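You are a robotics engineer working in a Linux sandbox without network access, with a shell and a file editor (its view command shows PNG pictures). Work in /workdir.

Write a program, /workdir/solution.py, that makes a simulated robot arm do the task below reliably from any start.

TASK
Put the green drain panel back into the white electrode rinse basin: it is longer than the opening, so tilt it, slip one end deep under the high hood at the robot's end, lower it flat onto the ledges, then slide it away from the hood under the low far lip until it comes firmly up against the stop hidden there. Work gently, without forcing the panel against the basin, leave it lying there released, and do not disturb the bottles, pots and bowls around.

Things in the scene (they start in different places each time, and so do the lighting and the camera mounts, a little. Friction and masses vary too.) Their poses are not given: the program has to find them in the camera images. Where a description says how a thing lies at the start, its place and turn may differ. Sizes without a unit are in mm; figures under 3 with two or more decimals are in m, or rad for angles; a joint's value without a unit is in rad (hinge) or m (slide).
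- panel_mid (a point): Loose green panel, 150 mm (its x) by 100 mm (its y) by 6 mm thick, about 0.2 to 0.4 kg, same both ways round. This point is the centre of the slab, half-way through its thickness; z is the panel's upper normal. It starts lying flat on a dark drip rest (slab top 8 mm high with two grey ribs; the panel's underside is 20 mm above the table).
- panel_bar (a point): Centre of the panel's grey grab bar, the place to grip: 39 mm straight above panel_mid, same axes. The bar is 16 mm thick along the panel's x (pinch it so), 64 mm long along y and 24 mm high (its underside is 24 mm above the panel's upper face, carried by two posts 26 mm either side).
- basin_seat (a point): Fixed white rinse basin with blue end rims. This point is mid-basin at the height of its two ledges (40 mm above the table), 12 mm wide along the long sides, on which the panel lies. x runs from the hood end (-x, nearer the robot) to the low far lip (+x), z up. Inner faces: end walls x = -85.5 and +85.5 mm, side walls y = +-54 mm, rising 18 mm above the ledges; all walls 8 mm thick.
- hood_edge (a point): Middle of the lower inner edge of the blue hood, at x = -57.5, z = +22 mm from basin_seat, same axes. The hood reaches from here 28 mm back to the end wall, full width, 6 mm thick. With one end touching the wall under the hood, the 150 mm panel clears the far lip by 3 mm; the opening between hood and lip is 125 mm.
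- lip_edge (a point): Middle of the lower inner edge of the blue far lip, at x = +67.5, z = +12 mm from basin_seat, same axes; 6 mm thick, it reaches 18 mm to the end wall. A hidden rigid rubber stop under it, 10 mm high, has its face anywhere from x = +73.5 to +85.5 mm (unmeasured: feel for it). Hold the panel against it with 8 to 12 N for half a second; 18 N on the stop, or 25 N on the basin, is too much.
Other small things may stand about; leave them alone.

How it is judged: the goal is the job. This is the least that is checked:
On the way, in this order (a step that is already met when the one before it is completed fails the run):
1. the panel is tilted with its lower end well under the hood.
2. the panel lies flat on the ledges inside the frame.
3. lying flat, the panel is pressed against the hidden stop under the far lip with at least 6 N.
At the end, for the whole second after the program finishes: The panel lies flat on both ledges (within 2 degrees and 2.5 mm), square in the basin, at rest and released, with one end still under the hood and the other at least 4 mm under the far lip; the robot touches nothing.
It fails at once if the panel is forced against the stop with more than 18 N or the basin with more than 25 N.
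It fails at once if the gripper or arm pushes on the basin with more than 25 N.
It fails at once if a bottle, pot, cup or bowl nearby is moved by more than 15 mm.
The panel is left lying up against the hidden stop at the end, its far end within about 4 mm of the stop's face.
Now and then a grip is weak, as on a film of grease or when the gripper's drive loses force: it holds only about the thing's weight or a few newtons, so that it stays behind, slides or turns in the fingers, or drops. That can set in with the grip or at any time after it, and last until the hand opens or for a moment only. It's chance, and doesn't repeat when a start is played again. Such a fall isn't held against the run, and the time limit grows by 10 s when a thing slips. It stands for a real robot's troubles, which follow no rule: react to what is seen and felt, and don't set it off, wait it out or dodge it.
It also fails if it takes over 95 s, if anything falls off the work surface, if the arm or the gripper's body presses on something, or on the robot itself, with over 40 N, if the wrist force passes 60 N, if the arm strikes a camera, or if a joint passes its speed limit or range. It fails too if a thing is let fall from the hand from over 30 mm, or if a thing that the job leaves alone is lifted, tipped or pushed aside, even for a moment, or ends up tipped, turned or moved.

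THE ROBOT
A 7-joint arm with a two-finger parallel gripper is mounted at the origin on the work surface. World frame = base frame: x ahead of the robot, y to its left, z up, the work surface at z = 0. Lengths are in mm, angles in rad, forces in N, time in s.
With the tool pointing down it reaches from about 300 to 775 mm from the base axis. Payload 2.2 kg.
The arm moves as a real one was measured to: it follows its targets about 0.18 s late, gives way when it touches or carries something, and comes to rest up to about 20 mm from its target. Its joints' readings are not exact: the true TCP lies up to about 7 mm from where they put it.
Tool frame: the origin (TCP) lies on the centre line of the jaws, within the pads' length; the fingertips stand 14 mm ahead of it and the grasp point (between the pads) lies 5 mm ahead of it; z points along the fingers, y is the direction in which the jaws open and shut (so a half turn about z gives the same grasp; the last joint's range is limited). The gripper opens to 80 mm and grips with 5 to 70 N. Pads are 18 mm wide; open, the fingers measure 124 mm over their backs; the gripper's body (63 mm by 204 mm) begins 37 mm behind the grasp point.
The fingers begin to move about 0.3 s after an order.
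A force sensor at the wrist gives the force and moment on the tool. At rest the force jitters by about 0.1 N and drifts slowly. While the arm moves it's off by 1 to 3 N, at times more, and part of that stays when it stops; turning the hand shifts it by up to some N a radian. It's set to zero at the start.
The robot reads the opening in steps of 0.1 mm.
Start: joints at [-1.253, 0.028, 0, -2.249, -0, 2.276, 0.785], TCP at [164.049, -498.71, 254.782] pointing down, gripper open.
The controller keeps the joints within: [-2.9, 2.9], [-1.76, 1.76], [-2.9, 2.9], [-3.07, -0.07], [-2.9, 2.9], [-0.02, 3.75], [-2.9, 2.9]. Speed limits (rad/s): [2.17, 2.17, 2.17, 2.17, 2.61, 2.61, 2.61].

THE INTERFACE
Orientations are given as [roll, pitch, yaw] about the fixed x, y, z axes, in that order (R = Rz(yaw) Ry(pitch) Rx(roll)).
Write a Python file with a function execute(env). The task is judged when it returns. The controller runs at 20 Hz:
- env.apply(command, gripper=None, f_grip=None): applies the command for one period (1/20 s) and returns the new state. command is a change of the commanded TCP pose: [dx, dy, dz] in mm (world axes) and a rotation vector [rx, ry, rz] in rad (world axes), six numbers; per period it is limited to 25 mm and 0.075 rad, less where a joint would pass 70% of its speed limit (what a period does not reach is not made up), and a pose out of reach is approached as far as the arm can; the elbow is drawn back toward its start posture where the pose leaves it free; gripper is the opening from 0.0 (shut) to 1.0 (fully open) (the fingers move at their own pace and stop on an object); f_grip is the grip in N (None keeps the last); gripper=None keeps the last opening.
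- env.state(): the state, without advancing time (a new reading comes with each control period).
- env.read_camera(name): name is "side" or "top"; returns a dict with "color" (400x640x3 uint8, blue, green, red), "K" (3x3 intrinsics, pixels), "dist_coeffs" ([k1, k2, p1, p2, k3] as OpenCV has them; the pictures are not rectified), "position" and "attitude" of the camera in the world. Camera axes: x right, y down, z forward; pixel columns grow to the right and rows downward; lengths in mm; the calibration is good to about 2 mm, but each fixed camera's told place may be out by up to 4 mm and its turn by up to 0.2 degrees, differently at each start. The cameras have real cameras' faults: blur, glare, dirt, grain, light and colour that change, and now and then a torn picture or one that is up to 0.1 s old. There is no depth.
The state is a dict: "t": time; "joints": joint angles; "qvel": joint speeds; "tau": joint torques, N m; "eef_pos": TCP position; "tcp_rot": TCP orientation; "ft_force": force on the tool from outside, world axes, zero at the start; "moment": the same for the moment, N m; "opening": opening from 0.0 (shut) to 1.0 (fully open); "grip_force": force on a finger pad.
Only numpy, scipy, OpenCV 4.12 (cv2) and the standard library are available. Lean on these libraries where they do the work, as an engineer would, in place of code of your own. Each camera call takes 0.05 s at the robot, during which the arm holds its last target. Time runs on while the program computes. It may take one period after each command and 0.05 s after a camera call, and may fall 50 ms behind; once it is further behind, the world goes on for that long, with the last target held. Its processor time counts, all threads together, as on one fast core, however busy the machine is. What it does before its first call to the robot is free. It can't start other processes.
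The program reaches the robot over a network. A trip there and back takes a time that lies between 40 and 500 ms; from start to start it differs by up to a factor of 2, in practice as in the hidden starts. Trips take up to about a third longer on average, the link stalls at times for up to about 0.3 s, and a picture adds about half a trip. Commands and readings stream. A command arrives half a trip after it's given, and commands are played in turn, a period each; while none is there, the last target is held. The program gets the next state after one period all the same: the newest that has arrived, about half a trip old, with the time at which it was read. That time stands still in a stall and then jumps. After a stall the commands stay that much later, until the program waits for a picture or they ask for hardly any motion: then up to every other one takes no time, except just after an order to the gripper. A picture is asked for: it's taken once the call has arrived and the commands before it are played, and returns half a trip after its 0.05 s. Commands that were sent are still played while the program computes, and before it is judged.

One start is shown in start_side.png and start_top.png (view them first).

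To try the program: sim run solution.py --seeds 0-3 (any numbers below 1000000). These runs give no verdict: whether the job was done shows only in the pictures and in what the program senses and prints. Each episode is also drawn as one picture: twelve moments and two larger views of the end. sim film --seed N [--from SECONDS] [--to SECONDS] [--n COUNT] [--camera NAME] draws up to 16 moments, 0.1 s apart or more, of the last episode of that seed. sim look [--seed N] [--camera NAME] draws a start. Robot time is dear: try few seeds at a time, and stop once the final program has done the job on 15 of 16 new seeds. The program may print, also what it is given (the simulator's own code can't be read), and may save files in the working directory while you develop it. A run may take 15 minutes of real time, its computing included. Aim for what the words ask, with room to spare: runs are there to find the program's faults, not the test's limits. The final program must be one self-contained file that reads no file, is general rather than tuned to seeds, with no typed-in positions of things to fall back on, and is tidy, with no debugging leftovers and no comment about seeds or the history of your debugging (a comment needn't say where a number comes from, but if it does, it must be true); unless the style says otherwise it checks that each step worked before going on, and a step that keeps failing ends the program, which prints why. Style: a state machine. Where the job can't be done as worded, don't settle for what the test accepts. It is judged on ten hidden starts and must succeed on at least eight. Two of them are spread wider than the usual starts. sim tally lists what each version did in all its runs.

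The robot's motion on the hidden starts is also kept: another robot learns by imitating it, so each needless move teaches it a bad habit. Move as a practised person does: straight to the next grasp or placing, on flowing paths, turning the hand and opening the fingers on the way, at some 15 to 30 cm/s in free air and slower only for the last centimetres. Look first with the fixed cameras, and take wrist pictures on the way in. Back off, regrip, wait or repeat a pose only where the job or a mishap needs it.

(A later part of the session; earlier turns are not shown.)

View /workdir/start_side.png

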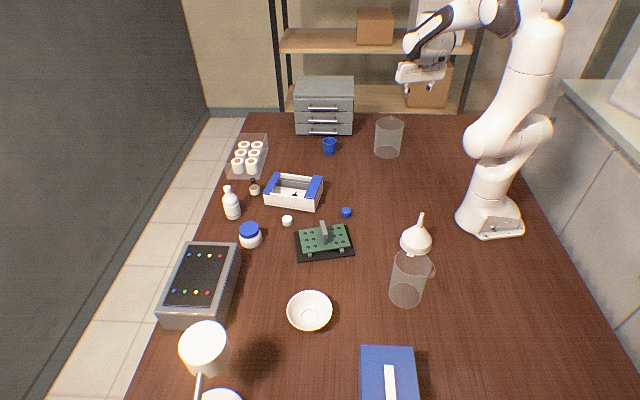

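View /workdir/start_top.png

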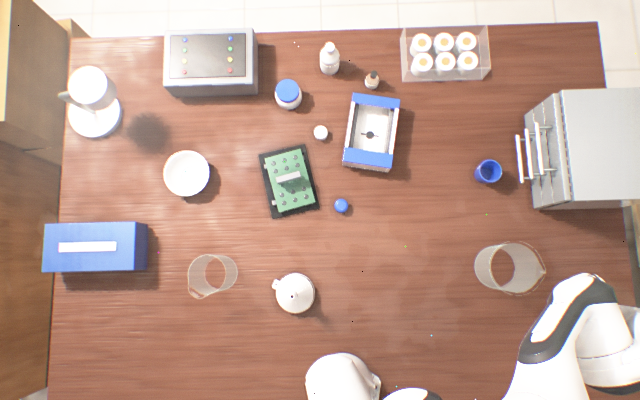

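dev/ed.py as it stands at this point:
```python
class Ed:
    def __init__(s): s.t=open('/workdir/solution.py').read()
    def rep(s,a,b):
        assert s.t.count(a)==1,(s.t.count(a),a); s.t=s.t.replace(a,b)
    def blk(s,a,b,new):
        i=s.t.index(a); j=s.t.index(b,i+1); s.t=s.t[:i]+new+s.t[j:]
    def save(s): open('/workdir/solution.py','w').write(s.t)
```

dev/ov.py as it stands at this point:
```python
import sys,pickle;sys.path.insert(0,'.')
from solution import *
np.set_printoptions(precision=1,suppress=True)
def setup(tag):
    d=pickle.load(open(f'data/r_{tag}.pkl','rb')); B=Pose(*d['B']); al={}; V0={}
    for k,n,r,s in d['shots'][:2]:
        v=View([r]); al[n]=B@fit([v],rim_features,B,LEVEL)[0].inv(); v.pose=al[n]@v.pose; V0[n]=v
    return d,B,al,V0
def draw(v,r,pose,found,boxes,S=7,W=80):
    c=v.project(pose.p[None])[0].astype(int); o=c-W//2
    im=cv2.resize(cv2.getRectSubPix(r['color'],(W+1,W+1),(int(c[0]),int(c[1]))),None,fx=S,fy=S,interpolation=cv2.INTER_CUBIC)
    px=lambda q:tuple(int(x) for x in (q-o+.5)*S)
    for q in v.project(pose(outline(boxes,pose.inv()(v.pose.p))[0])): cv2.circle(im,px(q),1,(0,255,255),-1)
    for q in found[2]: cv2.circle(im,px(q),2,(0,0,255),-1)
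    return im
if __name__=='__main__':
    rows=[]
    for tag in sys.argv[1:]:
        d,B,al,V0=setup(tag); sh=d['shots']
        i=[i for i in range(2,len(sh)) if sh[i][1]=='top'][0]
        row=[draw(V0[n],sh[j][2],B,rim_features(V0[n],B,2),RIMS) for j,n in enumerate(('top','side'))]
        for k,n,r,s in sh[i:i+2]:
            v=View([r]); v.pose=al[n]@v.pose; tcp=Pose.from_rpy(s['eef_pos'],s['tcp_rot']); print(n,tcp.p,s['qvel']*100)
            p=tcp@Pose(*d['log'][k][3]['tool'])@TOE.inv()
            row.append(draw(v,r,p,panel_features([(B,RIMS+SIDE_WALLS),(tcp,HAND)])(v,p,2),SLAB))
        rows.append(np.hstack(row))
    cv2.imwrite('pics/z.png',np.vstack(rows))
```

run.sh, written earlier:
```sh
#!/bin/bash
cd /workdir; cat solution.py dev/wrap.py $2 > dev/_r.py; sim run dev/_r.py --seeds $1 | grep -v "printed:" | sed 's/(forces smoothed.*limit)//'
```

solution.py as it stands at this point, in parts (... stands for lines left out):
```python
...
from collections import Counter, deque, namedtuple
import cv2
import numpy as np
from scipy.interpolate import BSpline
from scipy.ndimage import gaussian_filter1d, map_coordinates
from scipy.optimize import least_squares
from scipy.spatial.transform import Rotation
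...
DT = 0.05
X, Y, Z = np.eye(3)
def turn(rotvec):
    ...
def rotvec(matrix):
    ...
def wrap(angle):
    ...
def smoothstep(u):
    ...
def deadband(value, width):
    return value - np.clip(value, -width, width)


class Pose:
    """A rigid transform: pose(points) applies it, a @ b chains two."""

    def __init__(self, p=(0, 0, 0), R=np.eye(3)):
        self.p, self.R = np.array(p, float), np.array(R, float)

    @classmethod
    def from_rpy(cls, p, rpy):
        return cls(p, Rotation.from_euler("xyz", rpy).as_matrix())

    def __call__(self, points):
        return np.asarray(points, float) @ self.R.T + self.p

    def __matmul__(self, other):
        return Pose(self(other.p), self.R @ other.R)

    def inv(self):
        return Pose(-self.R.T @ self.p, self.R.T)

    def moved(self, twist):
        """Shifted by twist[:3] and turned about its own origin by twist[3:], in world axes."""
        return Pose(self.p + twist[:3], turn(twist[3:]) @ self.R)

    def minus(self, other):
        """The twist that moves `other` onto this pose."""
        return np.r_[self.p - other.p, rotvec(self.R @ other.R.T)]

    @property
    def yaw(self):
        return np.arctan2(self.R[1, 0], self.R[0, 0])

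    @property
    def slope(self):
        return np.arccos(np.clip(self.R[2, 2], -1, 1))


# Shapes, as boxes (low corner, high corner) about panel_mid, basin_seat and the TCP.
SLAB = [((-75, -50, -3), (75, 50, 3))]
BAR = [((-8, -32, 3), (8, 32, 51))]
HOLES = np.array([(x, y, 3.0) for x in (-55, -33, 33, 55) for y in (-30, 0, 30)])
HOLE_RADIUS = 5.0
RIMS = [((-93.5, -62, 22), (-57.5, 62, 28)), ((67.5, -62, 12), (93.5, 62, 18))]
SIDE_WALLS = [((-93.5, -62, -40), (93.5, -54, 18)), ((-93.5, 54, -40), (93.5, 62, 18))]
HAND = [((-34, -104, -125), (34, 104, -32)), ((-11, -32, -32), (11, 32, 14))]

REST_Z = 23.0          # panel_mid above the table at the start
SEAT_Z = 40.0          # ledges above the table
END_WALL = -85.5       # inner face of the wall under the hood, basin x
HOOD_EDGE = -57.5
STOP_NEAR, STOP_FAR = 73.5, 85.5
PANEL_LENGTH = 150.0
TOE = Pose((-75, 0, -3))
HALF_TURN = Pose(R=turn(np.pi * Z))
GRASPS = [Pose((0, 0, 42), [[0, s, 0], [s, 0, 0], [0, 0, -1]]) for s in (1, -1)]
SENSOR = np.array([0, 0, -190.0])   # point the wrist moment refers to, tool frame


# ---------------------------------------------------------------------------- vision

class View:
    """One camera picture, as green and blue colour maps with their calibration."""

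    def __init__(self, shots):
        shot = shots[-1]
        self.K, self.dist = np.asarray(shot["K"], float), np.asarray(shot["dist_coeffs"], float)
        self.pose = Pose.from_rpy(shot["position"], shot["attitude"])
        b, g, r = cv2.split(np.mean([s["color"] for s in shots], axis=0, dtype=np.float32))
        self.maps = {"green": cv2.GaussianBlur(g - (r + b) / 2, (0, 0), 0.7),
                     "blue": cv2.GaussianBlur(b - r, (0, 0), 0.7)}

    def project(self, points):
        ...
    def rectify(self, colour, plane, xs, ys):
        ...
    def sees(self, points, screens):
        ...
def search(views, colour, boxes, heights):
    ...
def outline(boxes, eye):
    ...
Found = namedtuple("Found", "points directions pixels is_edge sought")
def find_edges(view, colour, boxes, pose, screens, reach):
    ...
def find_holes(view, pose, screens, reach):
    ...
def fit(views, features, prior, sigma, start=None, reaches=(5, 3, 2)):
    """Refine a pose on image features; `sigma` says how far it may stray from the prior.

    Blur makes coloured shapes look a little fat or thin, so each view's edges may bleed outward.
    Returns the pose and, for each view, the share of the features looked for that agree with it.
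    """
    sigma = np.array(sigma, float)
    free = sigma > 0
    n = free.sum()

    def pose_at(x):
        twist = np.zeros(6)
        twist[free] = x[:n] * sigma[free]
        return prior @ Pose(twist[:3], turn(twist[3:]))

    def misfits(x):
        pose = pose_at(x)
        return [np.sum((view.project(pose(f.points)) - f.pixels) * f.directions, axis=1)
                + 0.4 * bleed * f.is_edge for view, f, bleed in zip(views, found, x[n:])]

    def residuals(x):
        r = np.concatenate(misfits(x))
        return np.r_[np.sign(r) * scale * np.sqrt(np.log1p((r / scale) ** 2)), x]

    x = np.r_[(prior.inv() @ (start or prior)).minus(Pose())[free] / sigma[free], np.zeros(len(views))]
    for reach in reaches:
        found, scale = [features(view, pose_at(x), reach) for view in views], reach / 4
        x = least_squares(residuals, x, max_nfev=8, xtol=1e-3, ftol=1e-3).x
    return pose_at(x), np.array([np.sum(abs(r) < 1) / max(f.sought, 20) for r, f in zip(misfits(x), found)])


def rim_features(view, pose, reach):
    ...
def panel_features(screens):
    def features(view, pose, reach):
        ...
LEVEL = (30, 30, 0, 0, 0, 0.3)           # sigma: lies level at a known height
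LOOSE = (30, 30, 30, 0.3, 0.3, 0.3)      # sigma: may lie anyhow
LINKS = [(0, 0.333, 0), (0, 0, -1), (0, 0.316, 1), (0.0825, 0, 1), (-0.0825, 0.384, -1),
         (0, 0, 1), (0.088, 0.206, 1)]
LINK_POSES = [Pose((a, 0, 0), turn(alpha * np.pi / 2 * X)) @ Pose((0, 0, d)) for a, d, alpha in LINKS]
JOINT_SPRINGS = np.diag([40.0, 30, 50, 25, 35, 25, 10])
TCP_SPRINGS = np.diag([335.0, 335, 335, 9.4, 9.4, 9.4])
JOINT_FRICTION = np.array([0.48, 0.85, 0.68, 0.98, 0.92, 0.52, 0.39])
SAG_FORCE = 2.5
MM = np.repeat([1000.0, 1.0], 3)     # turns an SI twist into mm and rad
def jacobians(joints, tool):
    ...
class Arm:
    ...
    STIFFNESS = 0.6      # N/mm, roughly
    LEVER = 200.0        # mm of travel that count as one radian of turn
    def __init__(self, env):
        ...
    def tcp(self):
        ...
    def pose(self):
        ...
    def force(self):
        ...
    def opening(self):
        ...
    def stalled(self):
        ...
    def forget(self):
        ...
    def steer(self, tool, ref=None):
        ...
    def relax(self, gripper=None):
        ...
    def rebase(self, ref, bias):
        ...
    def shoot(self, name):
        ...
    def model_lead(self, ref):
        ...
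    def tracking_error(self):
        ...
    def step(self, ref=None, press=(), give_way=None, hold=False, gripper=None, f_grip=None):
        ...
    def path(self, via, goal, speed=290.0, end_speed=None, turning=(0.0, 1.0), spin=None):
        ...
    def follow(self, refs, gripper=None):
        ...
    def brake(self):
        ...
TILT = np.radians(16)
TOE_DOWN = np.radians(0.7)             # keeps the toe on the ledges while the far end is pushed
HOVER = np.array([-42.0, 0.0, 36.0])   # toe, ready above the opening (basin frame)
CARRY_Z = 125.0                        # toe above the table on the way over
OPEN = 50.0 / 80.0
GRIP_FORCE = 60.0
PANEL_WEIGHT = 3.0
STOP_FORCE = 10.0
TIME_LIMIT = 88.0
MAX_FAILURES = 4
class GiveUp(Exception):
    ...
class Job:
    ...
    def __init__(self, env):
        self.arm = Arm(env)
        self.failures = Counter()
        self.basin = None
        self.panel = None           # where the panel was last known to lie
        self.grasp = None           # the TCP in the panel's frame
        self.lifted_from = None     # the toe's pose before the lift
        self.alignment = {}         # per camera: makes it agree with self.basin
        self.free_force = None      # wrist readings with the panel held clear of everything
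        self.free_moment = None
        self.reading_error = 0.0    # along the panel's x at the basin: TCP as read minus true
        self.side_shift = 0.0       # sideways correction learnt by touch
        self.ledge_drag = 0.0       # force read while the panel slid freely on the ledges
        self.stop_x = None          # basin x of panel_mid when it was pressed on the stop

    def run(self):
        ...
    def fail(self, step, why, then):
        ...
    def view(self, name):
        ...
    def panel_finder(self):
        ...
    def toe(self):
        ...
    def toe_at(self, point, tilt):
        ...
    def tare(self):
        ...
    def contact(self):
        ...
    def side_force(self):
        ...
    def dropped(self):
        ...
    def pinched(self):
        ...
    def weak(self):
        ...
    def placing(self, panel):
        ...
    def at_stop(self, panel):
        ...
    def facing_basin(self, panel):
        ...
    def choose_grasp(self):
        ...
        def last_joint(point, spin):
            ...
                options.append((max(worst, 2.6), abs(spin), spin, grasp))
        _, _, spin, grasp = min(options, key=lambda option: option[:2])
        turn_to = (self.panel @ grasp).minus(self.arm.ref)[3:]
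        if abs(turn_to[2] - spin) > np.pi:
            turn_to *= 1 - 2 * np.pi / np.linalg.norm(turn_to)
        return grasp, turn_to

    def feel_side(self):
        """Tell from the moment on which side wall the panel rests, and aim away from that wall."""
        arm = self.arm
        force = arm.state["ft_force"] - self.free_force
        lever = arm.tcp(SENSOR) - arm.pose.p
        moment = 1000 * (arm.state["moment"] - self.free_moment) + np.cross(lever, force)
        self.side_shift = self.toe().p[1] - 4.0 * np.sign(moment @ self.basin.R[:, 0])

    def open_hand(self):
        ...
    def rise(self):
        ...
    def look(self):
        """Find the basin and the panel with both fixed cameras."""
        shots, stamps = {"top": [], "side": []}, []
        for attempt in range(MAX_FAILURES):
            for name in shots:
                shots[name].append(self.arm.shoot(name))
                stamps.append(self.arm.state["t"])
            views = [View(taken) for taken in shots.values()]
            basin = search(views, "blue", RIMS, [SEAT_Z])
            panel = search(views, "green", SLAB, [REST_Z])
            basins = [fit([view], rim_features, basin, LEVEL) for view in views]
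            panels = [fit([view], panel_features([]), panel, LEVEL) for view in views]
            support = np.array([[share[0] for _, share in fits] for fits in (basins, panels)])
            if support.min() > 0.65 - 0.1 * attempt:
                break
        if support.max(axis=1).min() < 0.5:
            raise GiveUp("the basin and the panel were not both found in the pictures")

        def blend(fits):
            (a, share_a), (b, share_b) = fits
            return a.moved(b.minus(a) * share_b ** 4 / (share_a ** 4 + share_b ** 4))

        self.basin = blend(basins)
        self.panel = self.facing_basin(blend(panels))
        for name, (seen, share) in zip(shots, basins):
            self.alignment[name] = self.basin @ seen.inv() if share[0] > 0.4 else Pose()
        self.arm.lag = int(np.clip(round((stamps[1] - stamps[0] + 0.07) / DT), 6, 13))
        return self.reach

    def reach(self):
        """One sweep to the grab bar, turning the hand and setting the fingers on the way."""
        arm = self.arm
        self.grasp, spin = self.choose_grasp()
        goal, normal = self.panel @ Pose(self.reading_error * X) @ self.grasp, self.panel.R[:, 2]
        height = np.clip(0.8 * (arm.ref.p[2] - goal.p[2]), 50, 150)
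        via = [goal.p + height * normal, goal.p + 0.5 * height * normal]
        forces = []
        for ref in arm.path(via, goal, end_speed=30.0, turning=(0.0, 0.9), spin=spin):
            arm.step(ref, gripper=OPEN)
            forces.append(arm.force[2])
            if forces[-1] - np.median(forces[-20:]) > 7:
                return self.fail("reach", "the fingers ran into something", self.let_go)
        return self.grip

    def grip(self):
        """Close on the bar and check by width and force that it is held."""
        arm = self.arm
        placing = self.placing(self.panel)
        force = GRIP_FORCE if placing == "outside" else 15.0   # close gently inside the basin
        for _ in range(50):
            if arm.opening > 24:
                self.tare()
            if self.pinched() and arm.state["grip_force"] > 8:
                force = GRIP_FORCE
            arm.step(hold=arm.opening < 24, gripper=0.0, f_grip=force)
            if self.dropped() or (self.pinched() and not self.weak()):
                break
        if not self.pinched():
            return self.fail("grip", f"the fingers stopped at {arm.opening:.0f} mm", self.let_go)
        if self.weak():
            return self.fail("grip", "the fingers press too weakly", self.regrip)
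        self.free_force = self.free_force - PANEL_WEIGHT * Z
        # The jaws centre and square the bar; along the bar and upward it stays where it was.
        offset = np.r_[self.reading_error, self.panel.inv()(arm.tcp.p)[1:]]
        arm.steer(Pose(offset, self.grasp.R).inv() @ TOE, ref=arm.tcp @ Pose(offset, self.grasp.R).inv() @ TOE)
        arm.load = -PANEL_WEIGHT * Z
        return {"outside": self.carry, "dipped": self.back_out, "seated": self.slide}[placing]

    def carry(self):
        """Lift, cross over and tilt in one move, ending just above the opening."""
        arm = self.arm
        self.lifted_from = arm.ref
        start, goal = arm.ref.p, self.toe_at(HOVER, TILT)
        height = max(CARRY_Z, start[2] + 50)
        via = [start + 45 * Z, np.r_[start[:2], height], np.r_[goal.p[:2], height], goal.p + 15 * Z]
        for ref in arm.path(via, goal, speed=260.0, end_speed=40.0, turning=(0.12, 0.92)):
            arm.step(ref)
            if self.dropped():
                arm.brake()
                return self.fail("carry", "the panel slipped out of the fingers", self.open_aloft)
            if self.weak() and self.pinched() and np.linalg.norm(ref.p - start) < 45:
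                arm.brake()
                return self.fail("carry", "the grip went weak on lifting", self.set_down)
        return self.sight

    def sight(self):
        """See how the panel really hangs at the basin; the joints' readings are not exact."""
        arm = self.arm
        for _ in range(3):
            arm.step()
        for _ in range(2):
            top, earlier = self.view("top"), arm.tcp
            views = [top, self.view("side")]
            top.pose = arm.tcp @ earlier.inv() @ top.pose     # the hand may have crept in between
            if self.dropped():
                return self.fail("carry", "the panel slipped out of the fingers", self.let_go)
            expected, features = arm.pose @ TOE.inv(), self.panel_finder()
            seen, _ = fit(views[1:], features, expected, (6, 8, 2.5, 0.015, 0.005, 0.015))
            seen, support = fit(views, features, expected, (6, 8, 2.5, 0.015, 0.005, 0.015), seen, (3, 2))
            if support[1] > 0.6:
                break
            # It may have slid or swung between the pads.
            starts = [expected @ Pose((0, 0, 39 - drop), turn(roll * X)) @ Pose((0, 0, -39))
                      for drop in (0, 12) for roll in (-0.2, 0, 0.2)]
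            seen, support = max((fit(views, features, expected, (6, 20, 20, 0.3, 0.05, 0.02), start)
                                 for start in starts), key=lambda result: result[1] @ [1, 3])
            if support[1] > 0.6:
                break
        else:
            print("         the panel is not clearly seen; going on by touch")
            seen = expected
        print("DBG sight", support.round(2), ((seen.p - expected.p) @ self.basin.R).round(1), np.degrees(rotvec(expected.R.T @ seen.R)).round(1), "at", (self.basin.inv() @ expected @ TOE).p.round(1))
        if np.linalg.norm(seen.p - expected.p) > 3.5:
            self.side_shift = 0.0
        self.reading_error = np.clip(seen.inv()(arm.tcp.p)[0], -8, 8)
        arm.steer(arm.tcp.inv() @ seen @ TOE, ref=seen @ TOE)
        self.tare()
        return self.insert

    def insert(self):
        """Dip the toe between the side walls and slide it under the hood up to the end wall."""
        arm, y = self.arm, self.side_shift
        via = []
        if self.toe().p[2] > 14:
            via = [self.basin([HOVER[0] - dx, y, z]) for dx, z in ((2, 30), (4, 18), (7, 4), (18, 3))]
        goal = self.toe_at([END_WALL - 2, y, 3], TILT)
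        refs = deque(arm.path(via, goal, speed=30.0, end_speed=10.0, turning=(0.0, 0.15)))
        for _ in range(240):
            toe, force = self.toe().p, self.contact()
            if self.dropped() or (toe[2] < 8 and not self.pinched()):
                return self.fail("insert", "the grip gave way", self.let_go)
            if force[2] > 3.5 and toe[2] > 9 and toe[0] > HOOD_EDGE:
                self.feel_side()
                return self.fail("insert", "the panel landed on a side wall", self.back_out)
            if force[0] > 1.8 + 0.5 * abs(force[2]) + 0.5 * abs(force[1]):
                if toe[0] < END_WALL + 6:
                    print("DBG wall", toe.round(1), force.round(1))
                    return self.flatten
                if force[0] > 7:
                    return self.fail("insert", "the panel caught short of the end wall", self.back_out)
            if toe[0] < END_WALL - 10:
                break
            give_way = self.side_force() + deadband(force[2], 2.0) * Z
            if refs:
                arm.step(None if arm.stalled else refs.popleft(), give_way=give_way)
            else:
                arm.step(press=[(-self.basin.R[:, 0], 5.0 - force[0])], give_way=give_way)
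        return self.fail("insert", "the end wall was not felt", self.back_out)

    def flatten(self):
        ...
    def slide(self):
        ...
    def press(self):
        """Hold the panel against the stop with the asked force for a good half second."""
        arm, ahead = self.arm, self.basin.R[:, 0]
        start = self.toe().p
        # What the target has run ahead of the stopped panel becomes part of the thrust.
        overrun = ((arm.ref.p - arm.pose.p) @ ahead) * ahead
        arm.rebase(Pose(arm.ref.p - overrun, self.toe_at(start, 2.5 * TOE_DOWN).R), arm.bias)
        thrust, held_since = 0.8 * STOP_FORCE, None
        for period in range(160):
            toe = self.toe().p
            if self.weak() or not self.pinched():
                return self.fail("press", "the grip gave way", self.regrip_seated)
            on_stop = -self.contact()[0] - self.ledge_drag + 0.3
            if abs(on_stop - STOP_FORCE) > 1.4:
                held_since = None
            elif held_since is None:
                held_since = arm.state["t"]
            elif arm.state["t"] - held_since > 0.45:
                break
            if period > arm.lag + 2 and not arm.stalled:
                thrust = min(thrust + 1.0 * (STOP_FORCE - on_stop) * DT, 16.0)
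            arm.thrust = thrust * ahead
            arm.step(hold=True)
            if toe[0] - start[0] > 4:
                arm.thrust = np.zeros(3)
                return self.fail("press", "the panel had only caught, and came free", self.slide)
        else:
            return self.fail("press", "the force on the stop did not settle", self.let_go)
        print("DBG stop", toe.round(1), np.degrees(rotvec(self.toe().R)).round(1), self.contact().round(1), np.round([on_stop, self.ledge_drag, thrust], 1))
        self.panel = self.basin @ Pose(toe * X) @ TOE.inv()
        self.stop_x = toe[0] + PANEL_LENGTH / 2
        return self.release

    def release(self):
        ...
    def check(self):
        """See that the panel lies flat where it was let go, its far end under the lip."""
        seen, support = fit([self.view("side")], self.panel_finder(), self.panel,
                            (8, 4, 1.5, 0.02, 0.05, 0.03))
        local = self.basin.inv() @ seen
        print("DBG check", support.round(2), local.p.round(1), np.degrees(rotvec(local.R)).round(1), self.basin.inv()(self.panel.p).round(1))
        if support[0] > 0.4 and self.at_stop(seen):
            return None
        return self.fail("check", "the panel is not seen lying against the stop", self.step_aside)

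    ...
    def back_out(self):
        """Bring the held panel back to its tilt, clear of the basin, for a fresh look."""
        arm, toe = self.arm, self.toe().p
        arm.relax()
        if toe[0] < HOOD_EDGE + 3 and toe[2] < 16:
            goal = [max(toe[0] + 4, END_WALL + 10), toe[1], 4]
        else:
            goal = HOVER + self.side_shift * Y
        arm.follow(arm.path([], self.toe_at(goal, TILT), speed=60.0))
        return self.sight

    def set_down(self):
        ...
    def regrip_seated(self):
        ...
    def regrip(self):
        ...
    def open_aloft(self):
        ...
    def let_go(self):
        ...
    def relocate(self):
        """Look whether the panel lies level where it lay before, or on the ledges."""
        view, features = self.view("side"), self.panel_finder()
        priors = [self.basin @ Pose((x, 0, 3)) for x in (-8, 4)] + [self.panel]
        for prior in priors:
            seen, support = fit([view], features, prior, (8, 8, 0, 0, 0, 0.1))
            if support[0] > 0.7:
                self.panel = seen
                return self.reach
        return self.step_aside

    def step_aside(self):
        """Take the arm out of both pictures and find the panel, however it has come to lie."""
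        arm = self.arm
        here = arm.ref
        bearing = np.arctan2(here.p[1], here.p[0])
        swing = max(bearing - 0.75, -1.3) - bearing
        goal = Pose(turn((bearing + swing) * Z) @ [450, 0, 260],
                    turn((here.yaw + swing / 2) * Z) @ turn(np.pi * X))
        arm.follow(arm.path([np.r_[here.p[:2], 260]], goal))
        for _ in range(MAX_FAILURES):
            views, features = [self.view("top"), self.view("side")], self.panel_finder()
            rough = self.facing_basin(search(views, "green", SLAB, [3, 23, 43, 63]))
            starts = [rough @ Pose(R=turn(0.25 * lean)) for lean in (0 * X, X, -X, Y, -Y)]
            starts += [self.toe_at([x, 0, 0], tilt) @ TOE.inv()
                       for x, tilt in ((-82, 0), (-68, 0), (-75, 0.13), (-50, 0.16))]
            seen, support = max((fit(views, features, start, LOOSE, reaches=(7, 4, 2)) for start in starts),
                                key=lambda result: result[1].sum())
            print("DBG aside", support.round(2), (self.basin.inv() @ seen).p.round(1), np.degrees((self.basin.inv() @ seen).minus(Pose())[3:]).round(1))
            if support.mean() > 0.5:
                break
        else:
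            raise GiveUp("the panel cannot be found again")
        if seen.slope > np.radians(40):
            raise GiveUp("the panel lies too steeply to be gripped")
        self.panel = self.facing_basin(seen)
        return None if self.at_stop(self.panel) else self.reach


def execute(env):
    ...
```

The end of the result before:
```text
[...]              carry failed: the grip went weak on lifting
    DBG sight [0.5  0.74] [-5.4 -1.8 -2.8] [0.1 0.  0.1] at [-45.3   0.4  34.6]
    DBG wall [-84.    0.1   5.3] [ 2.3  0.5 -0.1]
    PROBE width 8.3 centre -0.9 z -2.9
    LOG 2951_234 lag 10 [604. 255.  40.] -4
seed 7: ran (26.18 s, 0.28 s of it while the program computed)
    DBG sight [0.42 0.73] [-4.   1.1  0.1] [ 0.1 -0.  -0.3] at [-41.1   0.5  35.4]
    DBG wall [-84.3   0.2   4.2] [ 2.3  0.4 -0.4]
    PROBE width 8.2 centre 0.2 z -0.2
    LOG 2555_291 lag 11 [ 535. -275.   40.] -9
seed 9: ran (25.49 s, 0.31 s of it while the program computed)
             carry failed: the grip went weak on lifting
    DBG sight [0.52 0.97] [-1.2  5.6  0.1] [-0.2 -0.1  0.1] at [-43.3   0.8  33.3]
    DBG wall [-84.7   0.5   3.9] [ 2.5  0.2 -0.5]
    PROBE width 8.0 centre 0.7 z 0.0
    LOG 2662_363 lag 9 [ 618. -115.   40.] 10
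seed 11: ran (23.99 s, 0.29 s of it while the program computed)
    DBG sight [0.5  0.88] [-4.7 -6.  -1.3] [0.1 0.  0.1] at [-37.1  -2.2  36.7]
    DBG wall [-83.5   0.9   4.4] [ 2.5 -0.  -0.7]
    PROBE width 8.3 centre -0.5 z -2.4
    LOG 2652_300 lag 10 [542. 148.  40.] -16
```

```bash
cd /workdir; python3 - <<'E'
import sys;sys.path.insert(0,'dev')
from ed import Ed
e=Ed()
e.rep("        return prior @ Pose(twist[:3], turn(twist[3:]))","        return Pose(prior.p + twist[:3], prior.R @ turn(twist[3:]))")
e.rep("    x = np.r_[(prior.inv() @ (start or prior)).minus(Pose())[free] / sigma[free], np.zeros(len(views))]\n",
"    start = start or prior\n    twist = np.r_[start.p - prior.p, rotvec(prior.R.T @ start.R)]\n    x = np.r_[twist[free] / sigma[free], np.zeros(len(views))]\n")
e.rep("""`sigma` says how far it may stray from the prior.

""","""`sigma` says how far it may stray from the prior
    (along the world's axes, then about its own).

""")
e.save()
E
mkdir -p data/probe; for t in 2582_374 2671_499 2951_234 2555_291 2662_363 2652_300; do cp data/r_$t.pkl data/r_P$t.pkl; done
cat > dev/t3.py <<'E'
import sys,glob;sys.path.insert(0,'dev')
from ov import *
for fn in sorted(glob.glob('data/r_P*')):
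    d,B,al,V0=setup(fn[7:-4]); sh=d['shots']; i=[i for i in range(2,len(sh)) if sh[i][1]=='top'][0]
    V=[];T=[]
    for k,n,r,s in sh[i:i+2]:
        v=View([r]); v.pose=al[n]@v.pose; V.append(v); T.append(Pose.from_rpy(s['eef_pos'],s['tcp_rot']))
    tcp=T[1]; V[0].pose=tcp@T[0].inv()@V[0].pose
    exp=tcp@Pose(*d['log'][k-1][3]['tool'])@TOE.inv(); y,z,p,R=d['truth']
    true=B.inv()((tcp@Pose(p,R)).p)-[0,y,z]; ft=panel_features([(B,RIMS+SIDE_WALLS),(tcp,HAND)]); o=''
    for sz in (.6,1.2,2.5):
        sg=(8,8,sz,.015,.005,.015); a,_=fit(V[1:],ft,exp,sg); b,su=fit(V,ft,exp,sg,a,(3,2))
        o+=f" | {(B.inv()((a@TOE).p)-true)[1:]} {(B.inv()((b@TOE).p)-true)[1:]}"
    c,s2=fit(V,ft,exp,(15,15,20,.3,.05,.02),b)
    print(fn[7:],(B.inv()((exp@TOE).p)-true)[1:],o,su*100,'loose',(B.inv()((c@TOE).p)-true)[1:],np.degrees(rotvec(exp.R.T@c.R)),s2*100)
E
python3 dev/t3.py
```

```text
P2555_291.pkl [-1.3 -0.3]  | [-0.2 -0.3] [ 0.2 -0.3] | [-0.2 -0.3] [ 0.3 -0.1] | [-0.3 -0.4] [0.4 0. ] [41.7 72.6] loose [ 0.6 -1.1] [ 0.8 -0.7 -0.3] [40.5 72.6]
P2582_374.pkl [-7.2  0.1]  | [0.  0.1] [-0.4 -0.1] | [-0.2 -0.1] [-1.1 -0.6] | [-1.1 -0.7] [-2.2 -1.4] [14.3 92.3] loose [-2.9 -2. ] [ 0.1 -0.  -0.1] [14.3 92.3]
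P2652_300.pkl [ 5.6 -1.1]  | [ 0.3 -1. ] [-0.  -1.2] | [ 0.4 -1. ] [-0.2 -1.6] | [ 0.6 -0.7] [-0.4 -2. ] [50.  88.2] loose [ 0.2 -0.6] [ 2.3  1.6 -0.1] [50.  89.5]
P2662_363.pkl [-4.8  0. ]  | [ 0.4 -0.1] [ 0.6 -0. ] | [ 0.2 -0.2] [0.7 0. ] | [-0.6 -0.8] [0.7 0.1] [51.9 96.6] loose [ 0.3 -0.6] [-0.2 -0.6  0.3] [50.  96.6]
P2671_499.pkl [ 7.9 -1.2]  | [ 0.5 -1.1] [ 0.9 -1.3] | [ 0.6 -1. ] [ 0.8 -1.5] | [ 0.8 -0.8] [ 0.6 -1.9] [50.  97.3] loose [1.7 1.6] [-1.1  2.1 -0.8] [ 50.9 100. ]
P2951_234.pkl [ 1.  -0.1]  | [ 1.6 -0.1] [ 0.3 -0.5] | [ 1.6 -0. ] [-0.1 -1.3] | [1.7 0.1] [-0.8 -2.5] [50.  74.1] loose [-0.4 -4.2] [3.  0.2 0.2] [50.  76.8]
```

```bash
cd /workdir; python3 - <<'E'
import sys;sys.path.insert(0,'dev')
from ed import Ed
e=Ed()
e.rep('''b, g, r = cv2.split(np.mean([s["color"] for s in shots], axis=0, dtype=np.float32))''',
'''color = np.median([s["color"] for s in shots], axis=0) if len(shots) > 1 else shot["color"]
        b, g, r = cv2.split(np.float32(color))''')
e.rep('"""One camera picture, as green','"""One camera\'s pictures of a still scene, as green')
e.rep('''            if support.min() > 0.65 - 0.1 * attempt:
''','''            gaps = np.array([fits[0][0].p - fits[1][0].p for fits in (basins, panels)])
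            if support.min() > 0.7 - 0.1 * attempt and np.linalg.norm(gaps[0] - gaps[1]) < 8 + 3 * attempt:
''')
e.rep("if forces[-1] - np.median(forces[-20:]) > 7:","if np.linalg.norm(arm.pose.p - goal.p) < 70 and forces[-1] - np.median(forces[-20:]) > 6:")
e.blk("        for _ in range(50):\n            if arm.opening > 24","        if not self.pinched():",'''        patience = 4 if placing == "outside" else arm.lag + 10   # periods for the force to build up
        for _ in range(60):
            if arm.opening > 24:
                self.tare()
            if self.pinched() and not arm.stalled:
                force, patience = GRIP_FORCE, patience - 1
            arm.step(hold=arm.opening < 24, gripper=0.0, f_grip=force)
            if self.dropped() or (self.pinched() and not self.weak()) or not patience:
                break
''')
e.rep("        arm.steer(Pose(offset, self.grasp.R).inv() @ TOE, ref=arm.tcp @ Pose(offset, self.grasp.R).inv() @ TOE)\n",
"        tool = Pose(offset, self.grasp.R).inv() @ TOE\n        arm.steer(tool, ref=arm.tcp @ tool)\n")
e.blk("            expected, features = arm.pose @ TOE.inv()",'        print("DBG sight"','''            expected = arm.pose @ TOE.inv()
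            seen, support = self.fit_held(views, expected)
            if support[1] > 0.55:
                break
        else:
            print("         the panel is not clearly seen; going on by touch")
            seen = expected
''')
e.rep("    def feel_side(self):",'''    def fit_held(self, views, expected):
        """The held panel's pose: gripped as it was, or else slid or swung between the pads."""
        features = self.panel_finder()
        firm = (8, 8, 3.0 if self.height_unsure else 0.8, 0.015, 0.005, 0.015)
        slipped = (15, 15, 20, 0.3, 0.05, 0.02)
        first, _ = fit(views[1:], features, expected, firm)
        seen, support = fit(views, features, expected, firm, first, (3, 2))
        starts = [expected @ Pose(-6 * Z)]
        if support[1] < 0.55 or self.arm.state["grip_force"] < 0.9 * GRIP_FORCE:
            starts += [expected @ Pose((39 - drop) * Z, turn(roll * X)) @ Pose(-39 * Z)
                       for drop in (0, 14) for roll in (-0.2, 0, 0.2)]
        other, backing = max((fit(views, features, expected, slipped, start, (4, 2)) for start in starts),
                             key=lambda result: result[1].sum())
        return (other, backing) if backing.sum() > support.sum() + 0.12 else (seen, support)

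    def feel_side(self):''')
e.rep("        self.side_shift = self.toe().p[1] - 4.0 * np.sign(moment @ self.basin.R[:, 0])\n",
'''        toe = self.toe().p
        self.side_shift = toe[1] - 4.0 * np.sign(moment @ self.basin.R[:, 0])
        if toe[2] > WALL_TOP + 3:    # touched too early: the panel has slid down in the fingers
            drop = (toe[2] - WALL_TOP + 2) * Z
            arm.steer(arm.tcp.inv() @ Pose(arm.pose.p - drop, arm.pose.R))
''')
e.rep("HOOD_EDGE = -57.5\nSTOP_NEAR, STOP_FAR = 73.5, 85.5\n","HOOD_EDGE = -57.5\nWALL_TOP = 18.0        # side walls above the ledges\nSTOP_NEAR = 73.5       # the nearest that the stop's face may be, basin x\n")
e.rep("        self.side_shift = 0.0       # sideways","        self.height_unsure = False  # the panel was picked up from an unknown height, or slid\n        self.side_shift = 0.0       # sideways")
e.rep("            if self.weak() and self.pinched() and np","            self.height_unsure |= self.weak() and np.linalg.norm(ref.p - start) >= 45\n            if self.weak() and self.pinched() and np")
e.rep("        self.panel = self.facing_basin(seen)\n","        self.panel, self.height_unsure = self.facing_basin(seen), True\n")
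e.rep("force[2] > 3.5 and toe[2] > 9 and toe[0] > HOOD_EDGE:","force[2] > 2.5 and toe[2] > 9 and toe[0] > HOOD_EDGE - 2:")
e.rep("                if force[0] > 7:","                if force[0] > 5:")
e.blk("        if toe[0] < HOOD_EDGE + 3 and toe[2] < 16:","        return self.sight",'''        if toe[0] < HOOD_EDGE - 5:
            via, goal = [], [max(toe[0] + 4, END_WALL + 10), toe[1], 4]
        else:
            via, goal = [self.basin([HOVER[0], toe[1], toe[2] + 4])], HOVER + self.side_shift * Y
        arm.follow(arm.path(via, self.toe_at(goal, TILT), speed=60.0))
''')
e.rep('''        view, features = self.view("side"), self.panel_finder()
''','''        if self.failures["reach"] or self.failures["grip"] > 1:
            return self.step_aside
        view, features = self.view("side"), self.panel_finder()
''')
e.rep('''        if self.weak():
            return self.fail("grip", "the fingers press too weakly", self.regrip)''','''        if self.weak():
            return self.fail("squeeze", "the fingers press too weakly", self.regrip)''')
e.rep('self.failures["grip"] > 1','self.failures["grip"]')
e.rep("(8, 4, 1.5, 0.02, 0.05, 0.03)","(6, 6, 1.5, 0.02, 0.05, 0.03)")
e.save()
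E
cat > dev/inject.py <<'E'
import traceback as _tb
def _hook(e,c,g,f):
    j=e.job; st=[x.name for x in _tb.extract_stack(limit=7)]
    if not hasattr(e,'mode'):
        e.mode=_MODES.get('%d_%d'%tuple(e.shots[0][2]['position'][:2]*10)); e.n=None; print('MODE',e.mode)
    if e.n is None:
        toe=j.basin.inv()(j.arm.ref.p); d=np.linalg.norm(toe[:2]-HOVER[:2])
        if (e.mode=='mid' and 'carry' in st and d<330) or (e.mode=='near' and 'carry' in st and d<150) or (e.mode=='hover' and 'insert' in st) or (e.mode=='flat' and 'flatten' in st): e.n=0
        if e.mode=='weak' and 'insert' in st: e.n=100; f=5.
        if e.mode=='side' and 'insert' in st: e.n=100
    if e.n is not None and e.n<9:
        g=0.45 if e.n<8 else 0.; e.n+=1
    return c,g,f
_fh=Job.fit_held
def _fit_held(self,views,expected):
    s,u=_fh(self,views,expected)
    if self.arm.env.mode=='side': s=Pose(s.p+7*self.basin.R[:,1],s.R)
    return s,u
Job.fit_held=_fit_held
E
(echo "_MODES={'2732_276':'mid','2582_374':'near','2678_554':'hover','2811_384':'flat','2588_246':'weak','2671_499':'side'}"; cat dev/inject.py) > dev/inj.py; dev/run.sh 0-5 dev/inj.py
```

```text
seed 0: ran (35.39 s, 1.21 s of it while the program computed)
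  peaks : {'wrist_N': 13.2, 'joint_speed': 0.54}
      0.0 s  look
      0.8 s  reach
    MODE mid
      5.3 s  grip
      6.4 s  carry
             carry failed: the panel slipped out of the fingers
      8.9 s  open_aloft
      9.0 s  relocate
      9.4 s  step_aside
    DBG aside [0.9 1. ] [  55.7 -209.   -33.9] [-4.6 -1.4 34.4]
     12.9 s  reach
     16.1 s  grip
     17.2 s  carry
     19.6 s  sight
    DBG sight [0.54 1.  ] [-3.8 -3.5 -1.1] [-0.2  0.  -0. ] at [-37.5  -0.1  34.4]
     20.8 s  insert
    DBG wall [-84.8   0.3   4.6] [ 2.9  0.2 -0.3]
     24.4 s  flatten
    DBG flat [-85.9  -1.5  -0.8] [-0.6 -1.3 -0.2] [ 1.5 -0.9  3.9]
     26.6 s  slide
     29.4 s  press
    DBG stop [-65.1  -2.4   1.3] [-0.2  0.3 -0. ] [-11.6  -0.4   6.7] [10.5  1.4  6.3]
     31.6 s  release
     33.4 s  check
    DBG check [0.85] [ 9.8 -1.1  3. ] [ 0.3  0.2 -0.1] [9.9 0.  3. ]
    Done: the panel lies against the stop.
    LOG 2732_276 lag 11 [506. 271.  40.] -17
seed 1: ran (28.36 s, 3.2 s of it while the program computed)
  peaks : {'wrist_N': 2.92, 'joint_speed': 0.5}
      0.0 s  look
      0.8 s  reach
    MODE near
      5.3 s  grip
      6.4 s  carry
             carry failed: the grip went weak on lifting
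      7.1 s  set_down
      8.7 s  regrip
      9.9 s  grip
     11.0 s  carry
     13.8 s  sight
             carry failed: the panel slipped out of the fingers
     15.0 s  let_go
     16.9 s  relocate
     17.5 s  step_aside
    DBG aside [0.25 0.29] [-9.2 -5.2 12.5] [-9.5 -0.5  0.4]
    DBG aside [0.25 0.33] [-9.1 -5.4 12.3] [-9.6 -0.4  0.4]
    DBG aside [0.25 0.31] [-9.1 -5.4 12.2] [-9.7 -0.6  0.5]
    DBG aside [0.23 0.31] [-8.  -3.8 17.7] [-4.4 -0.3  0.3]
    Gave up: the panel cannot be found again.
    LOG 2582_374 lag 10 [ 474. -261.   40.] 9
seed 2: ran (40.08 s, 1.4 s of it while the program computed)
  peaks : {'wrist_N': 13.13, 'joint_speed': 0.37}
      0.0 s  look
      0.7 s  reach
    MODE hover
      4.9 s  grip
      6.0 s  carry
      8.6 s  sight
    DBG sight [0.47 1.  ] [-0.5 -3.1 -0.3] [-0.2  0.   0. ] at [-40.8  -0.3  35.7]
      9.6 s  insert
             insert failed: the panel landed on a side wall
     10.5 s  back_out
     11.6 s  sight
             carry failed: the panel slipped out of the fingers
     12.4 s  let_go
     14.4 s  relocate
     14.9 s  step_aside
    DBG aside [0.95 0.99] [30.6 -0.5 15.9] [ 1.6 -9.6 -1.1]
     18.3 s  reach
     22.0 s  grip
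     23.3 s  back_out
     24.7 s  sight
    DBG sight [0.47 1.  ] [0.2 0.6 0.4] [-0.1  0.   0.2] at [-43.    3.3  33.4]
     25.7 s  insert
    DBG wall [-84.4   1.4   3.7] [ 2.2  0.3 -0. ]
     29.0 s  flatten
    DBG flat [-85.5  -0.1   0.9] [-0.4 -1.  -0.2] [ 1.8 -1.4  4. ]
     31.1 s  slide
     33.0 s  press
    DBG stop [-73.    2.6   2.4] [-0.   0.2  0.2] [-10.7   0.7   6.2] [9.9 1.1 3.9]
     36.3 s  release
     38.0 s  check
    DBG check [0.52] [2.5 3.2 2.8] [ 0.2 -0.2 -0.1] [2. 0. 3.]
    Done: the panel lies against the stop.
    LOG 2678_554 lag 9 [620. 157.  40.] -14
seed 3: ran (25.83 s, 0.33 s of it while the program computed)
  peaks : {'wrist_N': 12.05, 'joint_speed': 0.36}
      0.0 s  look
      0.8 s  reach
    MODE flat
      4.5 s  grip
      5.6 s  carry
      8.8 s  sight
    DBG sight [0.51 1.  ] [-4.5 -0.8 -0.2] [-0.2  0.  -0.4] at [-39.   -3.8  34. ]
     10.0 s  insert
    DBG wall [-83.9   0.7   4.8] [ 2.6  0.3 -0.5]
     13.5 s  flatten
             flatten failed: the grip gave way
     14.2 s  let_go
     15.7 s  relocate
     16.3 s  reach
     17.7 s  grip
     19.1 s  slide
     20.9 s  press
    DBG stop [-69.9  -1.    2.8] [0.7 0.4 0.3] [-11.7   0.2   6.7] [10.8  1.2  7.7]
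     22.0 s  release
     23.9 s  check
    DBG check [0.84] [ 5.2 -0.1  3. ] [0.  0.1 0.4] [5.1 0.  3. ]
    Done: the panel lies against the stop.
    LOG 2811_384 lag 10 [537. 248.  40.] 6
seed 4: ran (26.5 s, 0.33 s of it while the program computed)
  peaks : {'wrist_N': 12.88, 'joint_speed': 0.39}
      0.0 s  look
      0.8 s  reach
    MODE weak
      5.1 s  grip
      6.2 s  carry
      9.5 s  sight
    DBG sight [0.51 0.81] [-6.1 -7.3 -0.5] [-0.2  0.  -1. ] at [-35.6  -3.   37.5]
     10.8 s  insert
    DBG wall [-85.4   0.4   4.2] [2.1 0.3 0.1]
     14.3 s  flatten
    DBG flat [-86.4  -1.5  -1.4] [-0.4 -1.3 -0.2] [ 1.8 -1.7  4. ]
     16.4 s  slide
             slide failed: the grip gave way
     16.4 s  regrip_seated
     16.4 s  regrip
     17.7 s  grip
     19.0 s  slide
     20.8 s  press
    DBG stop [-74.8  -2.1   0.4] [-0.4 -0.1 -0.1] [-11.3  -1.3   7.1] [10.6  1.   6. ]
     22.7 s  release
     24.5 s  check
    DBG check [0.93] [0.6 0.  3. ] [0.  0.5 0.3] [0.2 0.  3. ]
    Done: the panel lies against the stop.
    LOG 2588_246 lag 11 [484. 294.  40.] -15
seed 5: ran (32.67 s, 0.45 s of it while the program computed)
  peaks : {'wrist_N': 11.78, 'joint_speed': 0.49}
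      0.0 s  look
      0.8 s  reach
    MODE side
      5.3 s  grip
      6.2 s  carry
             carry failed: the grip went weak on lifting
      6.7 s  set_down
      7.6 s  regrip
      8.7 s  grip
      9.7 s  carry
     13.1 s  sight
    DBG sight [0.52 1.  ] [-5.1 -0.5 -0.3] [-0.1  0.1 -0.2] at [-39.7  -1.4  34.9]
     14.0 s  insert
             insert failed: the panel landed on a side wall
     15.5 s  back_out
     16.6 s  sight
    DBG sight [0.55 1.  ] [ 0.5 -0.4 -0.4] [-0.2  0.   0.1] at [-39.    7.8  30.5]
     17.4 s  insert
             insert failed: the panel landed on a side wall
     18.9 s  back_out
     20.0 s  sight
    DBG sight [0.55 0.99] [ 0.2 -0.3 -0.3] [-0.2  0.1  0. ] at [-37.7   9.4  31.8]
     20.9 s  insert
    DBG wall [-84.7   5.5   4.2] [ 2.3 -0.2 -0.4]
     24.2 s  flatten
    DBG flat [-85.9   4.8  -1.4] [-0.3 -1.3 -0.1] [ 2.1 -0.8  3.4]
     26.1 s  slide
     28.1 s  press
    DBG stop [-71.4   6.8   0.9] [-0.  -0.1 -0. ] [-11.2   1.2   7.2] [11.   0.5  7.8]
     29.2 s  release
     30.9 s  check
    DBG check [0.84] [3.1 1.3 2.8] [ 0.3  0.1 -0.3] [3.6 0.  3. ]
    Done: the panel lies against the stop.
    LOG 2671_499 lag 8 [508. 273.  40.] -9
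seed 0 drawn, picture: /workdir/pics/film_33_0.png
seed 1 drawn, picture: /workdir/pics/film_33_1.png
seed 2 drawn, picture: /workdir/pics/film_33_2.png
seed 3 drawn, picture: /workdir/pics/film_33_3.png
seed 4 drawn, picture: /workdir/pics/film_33_4.png
seed 5 drawn, picture: /workdir/pics/film_33_5.png
6 run
```

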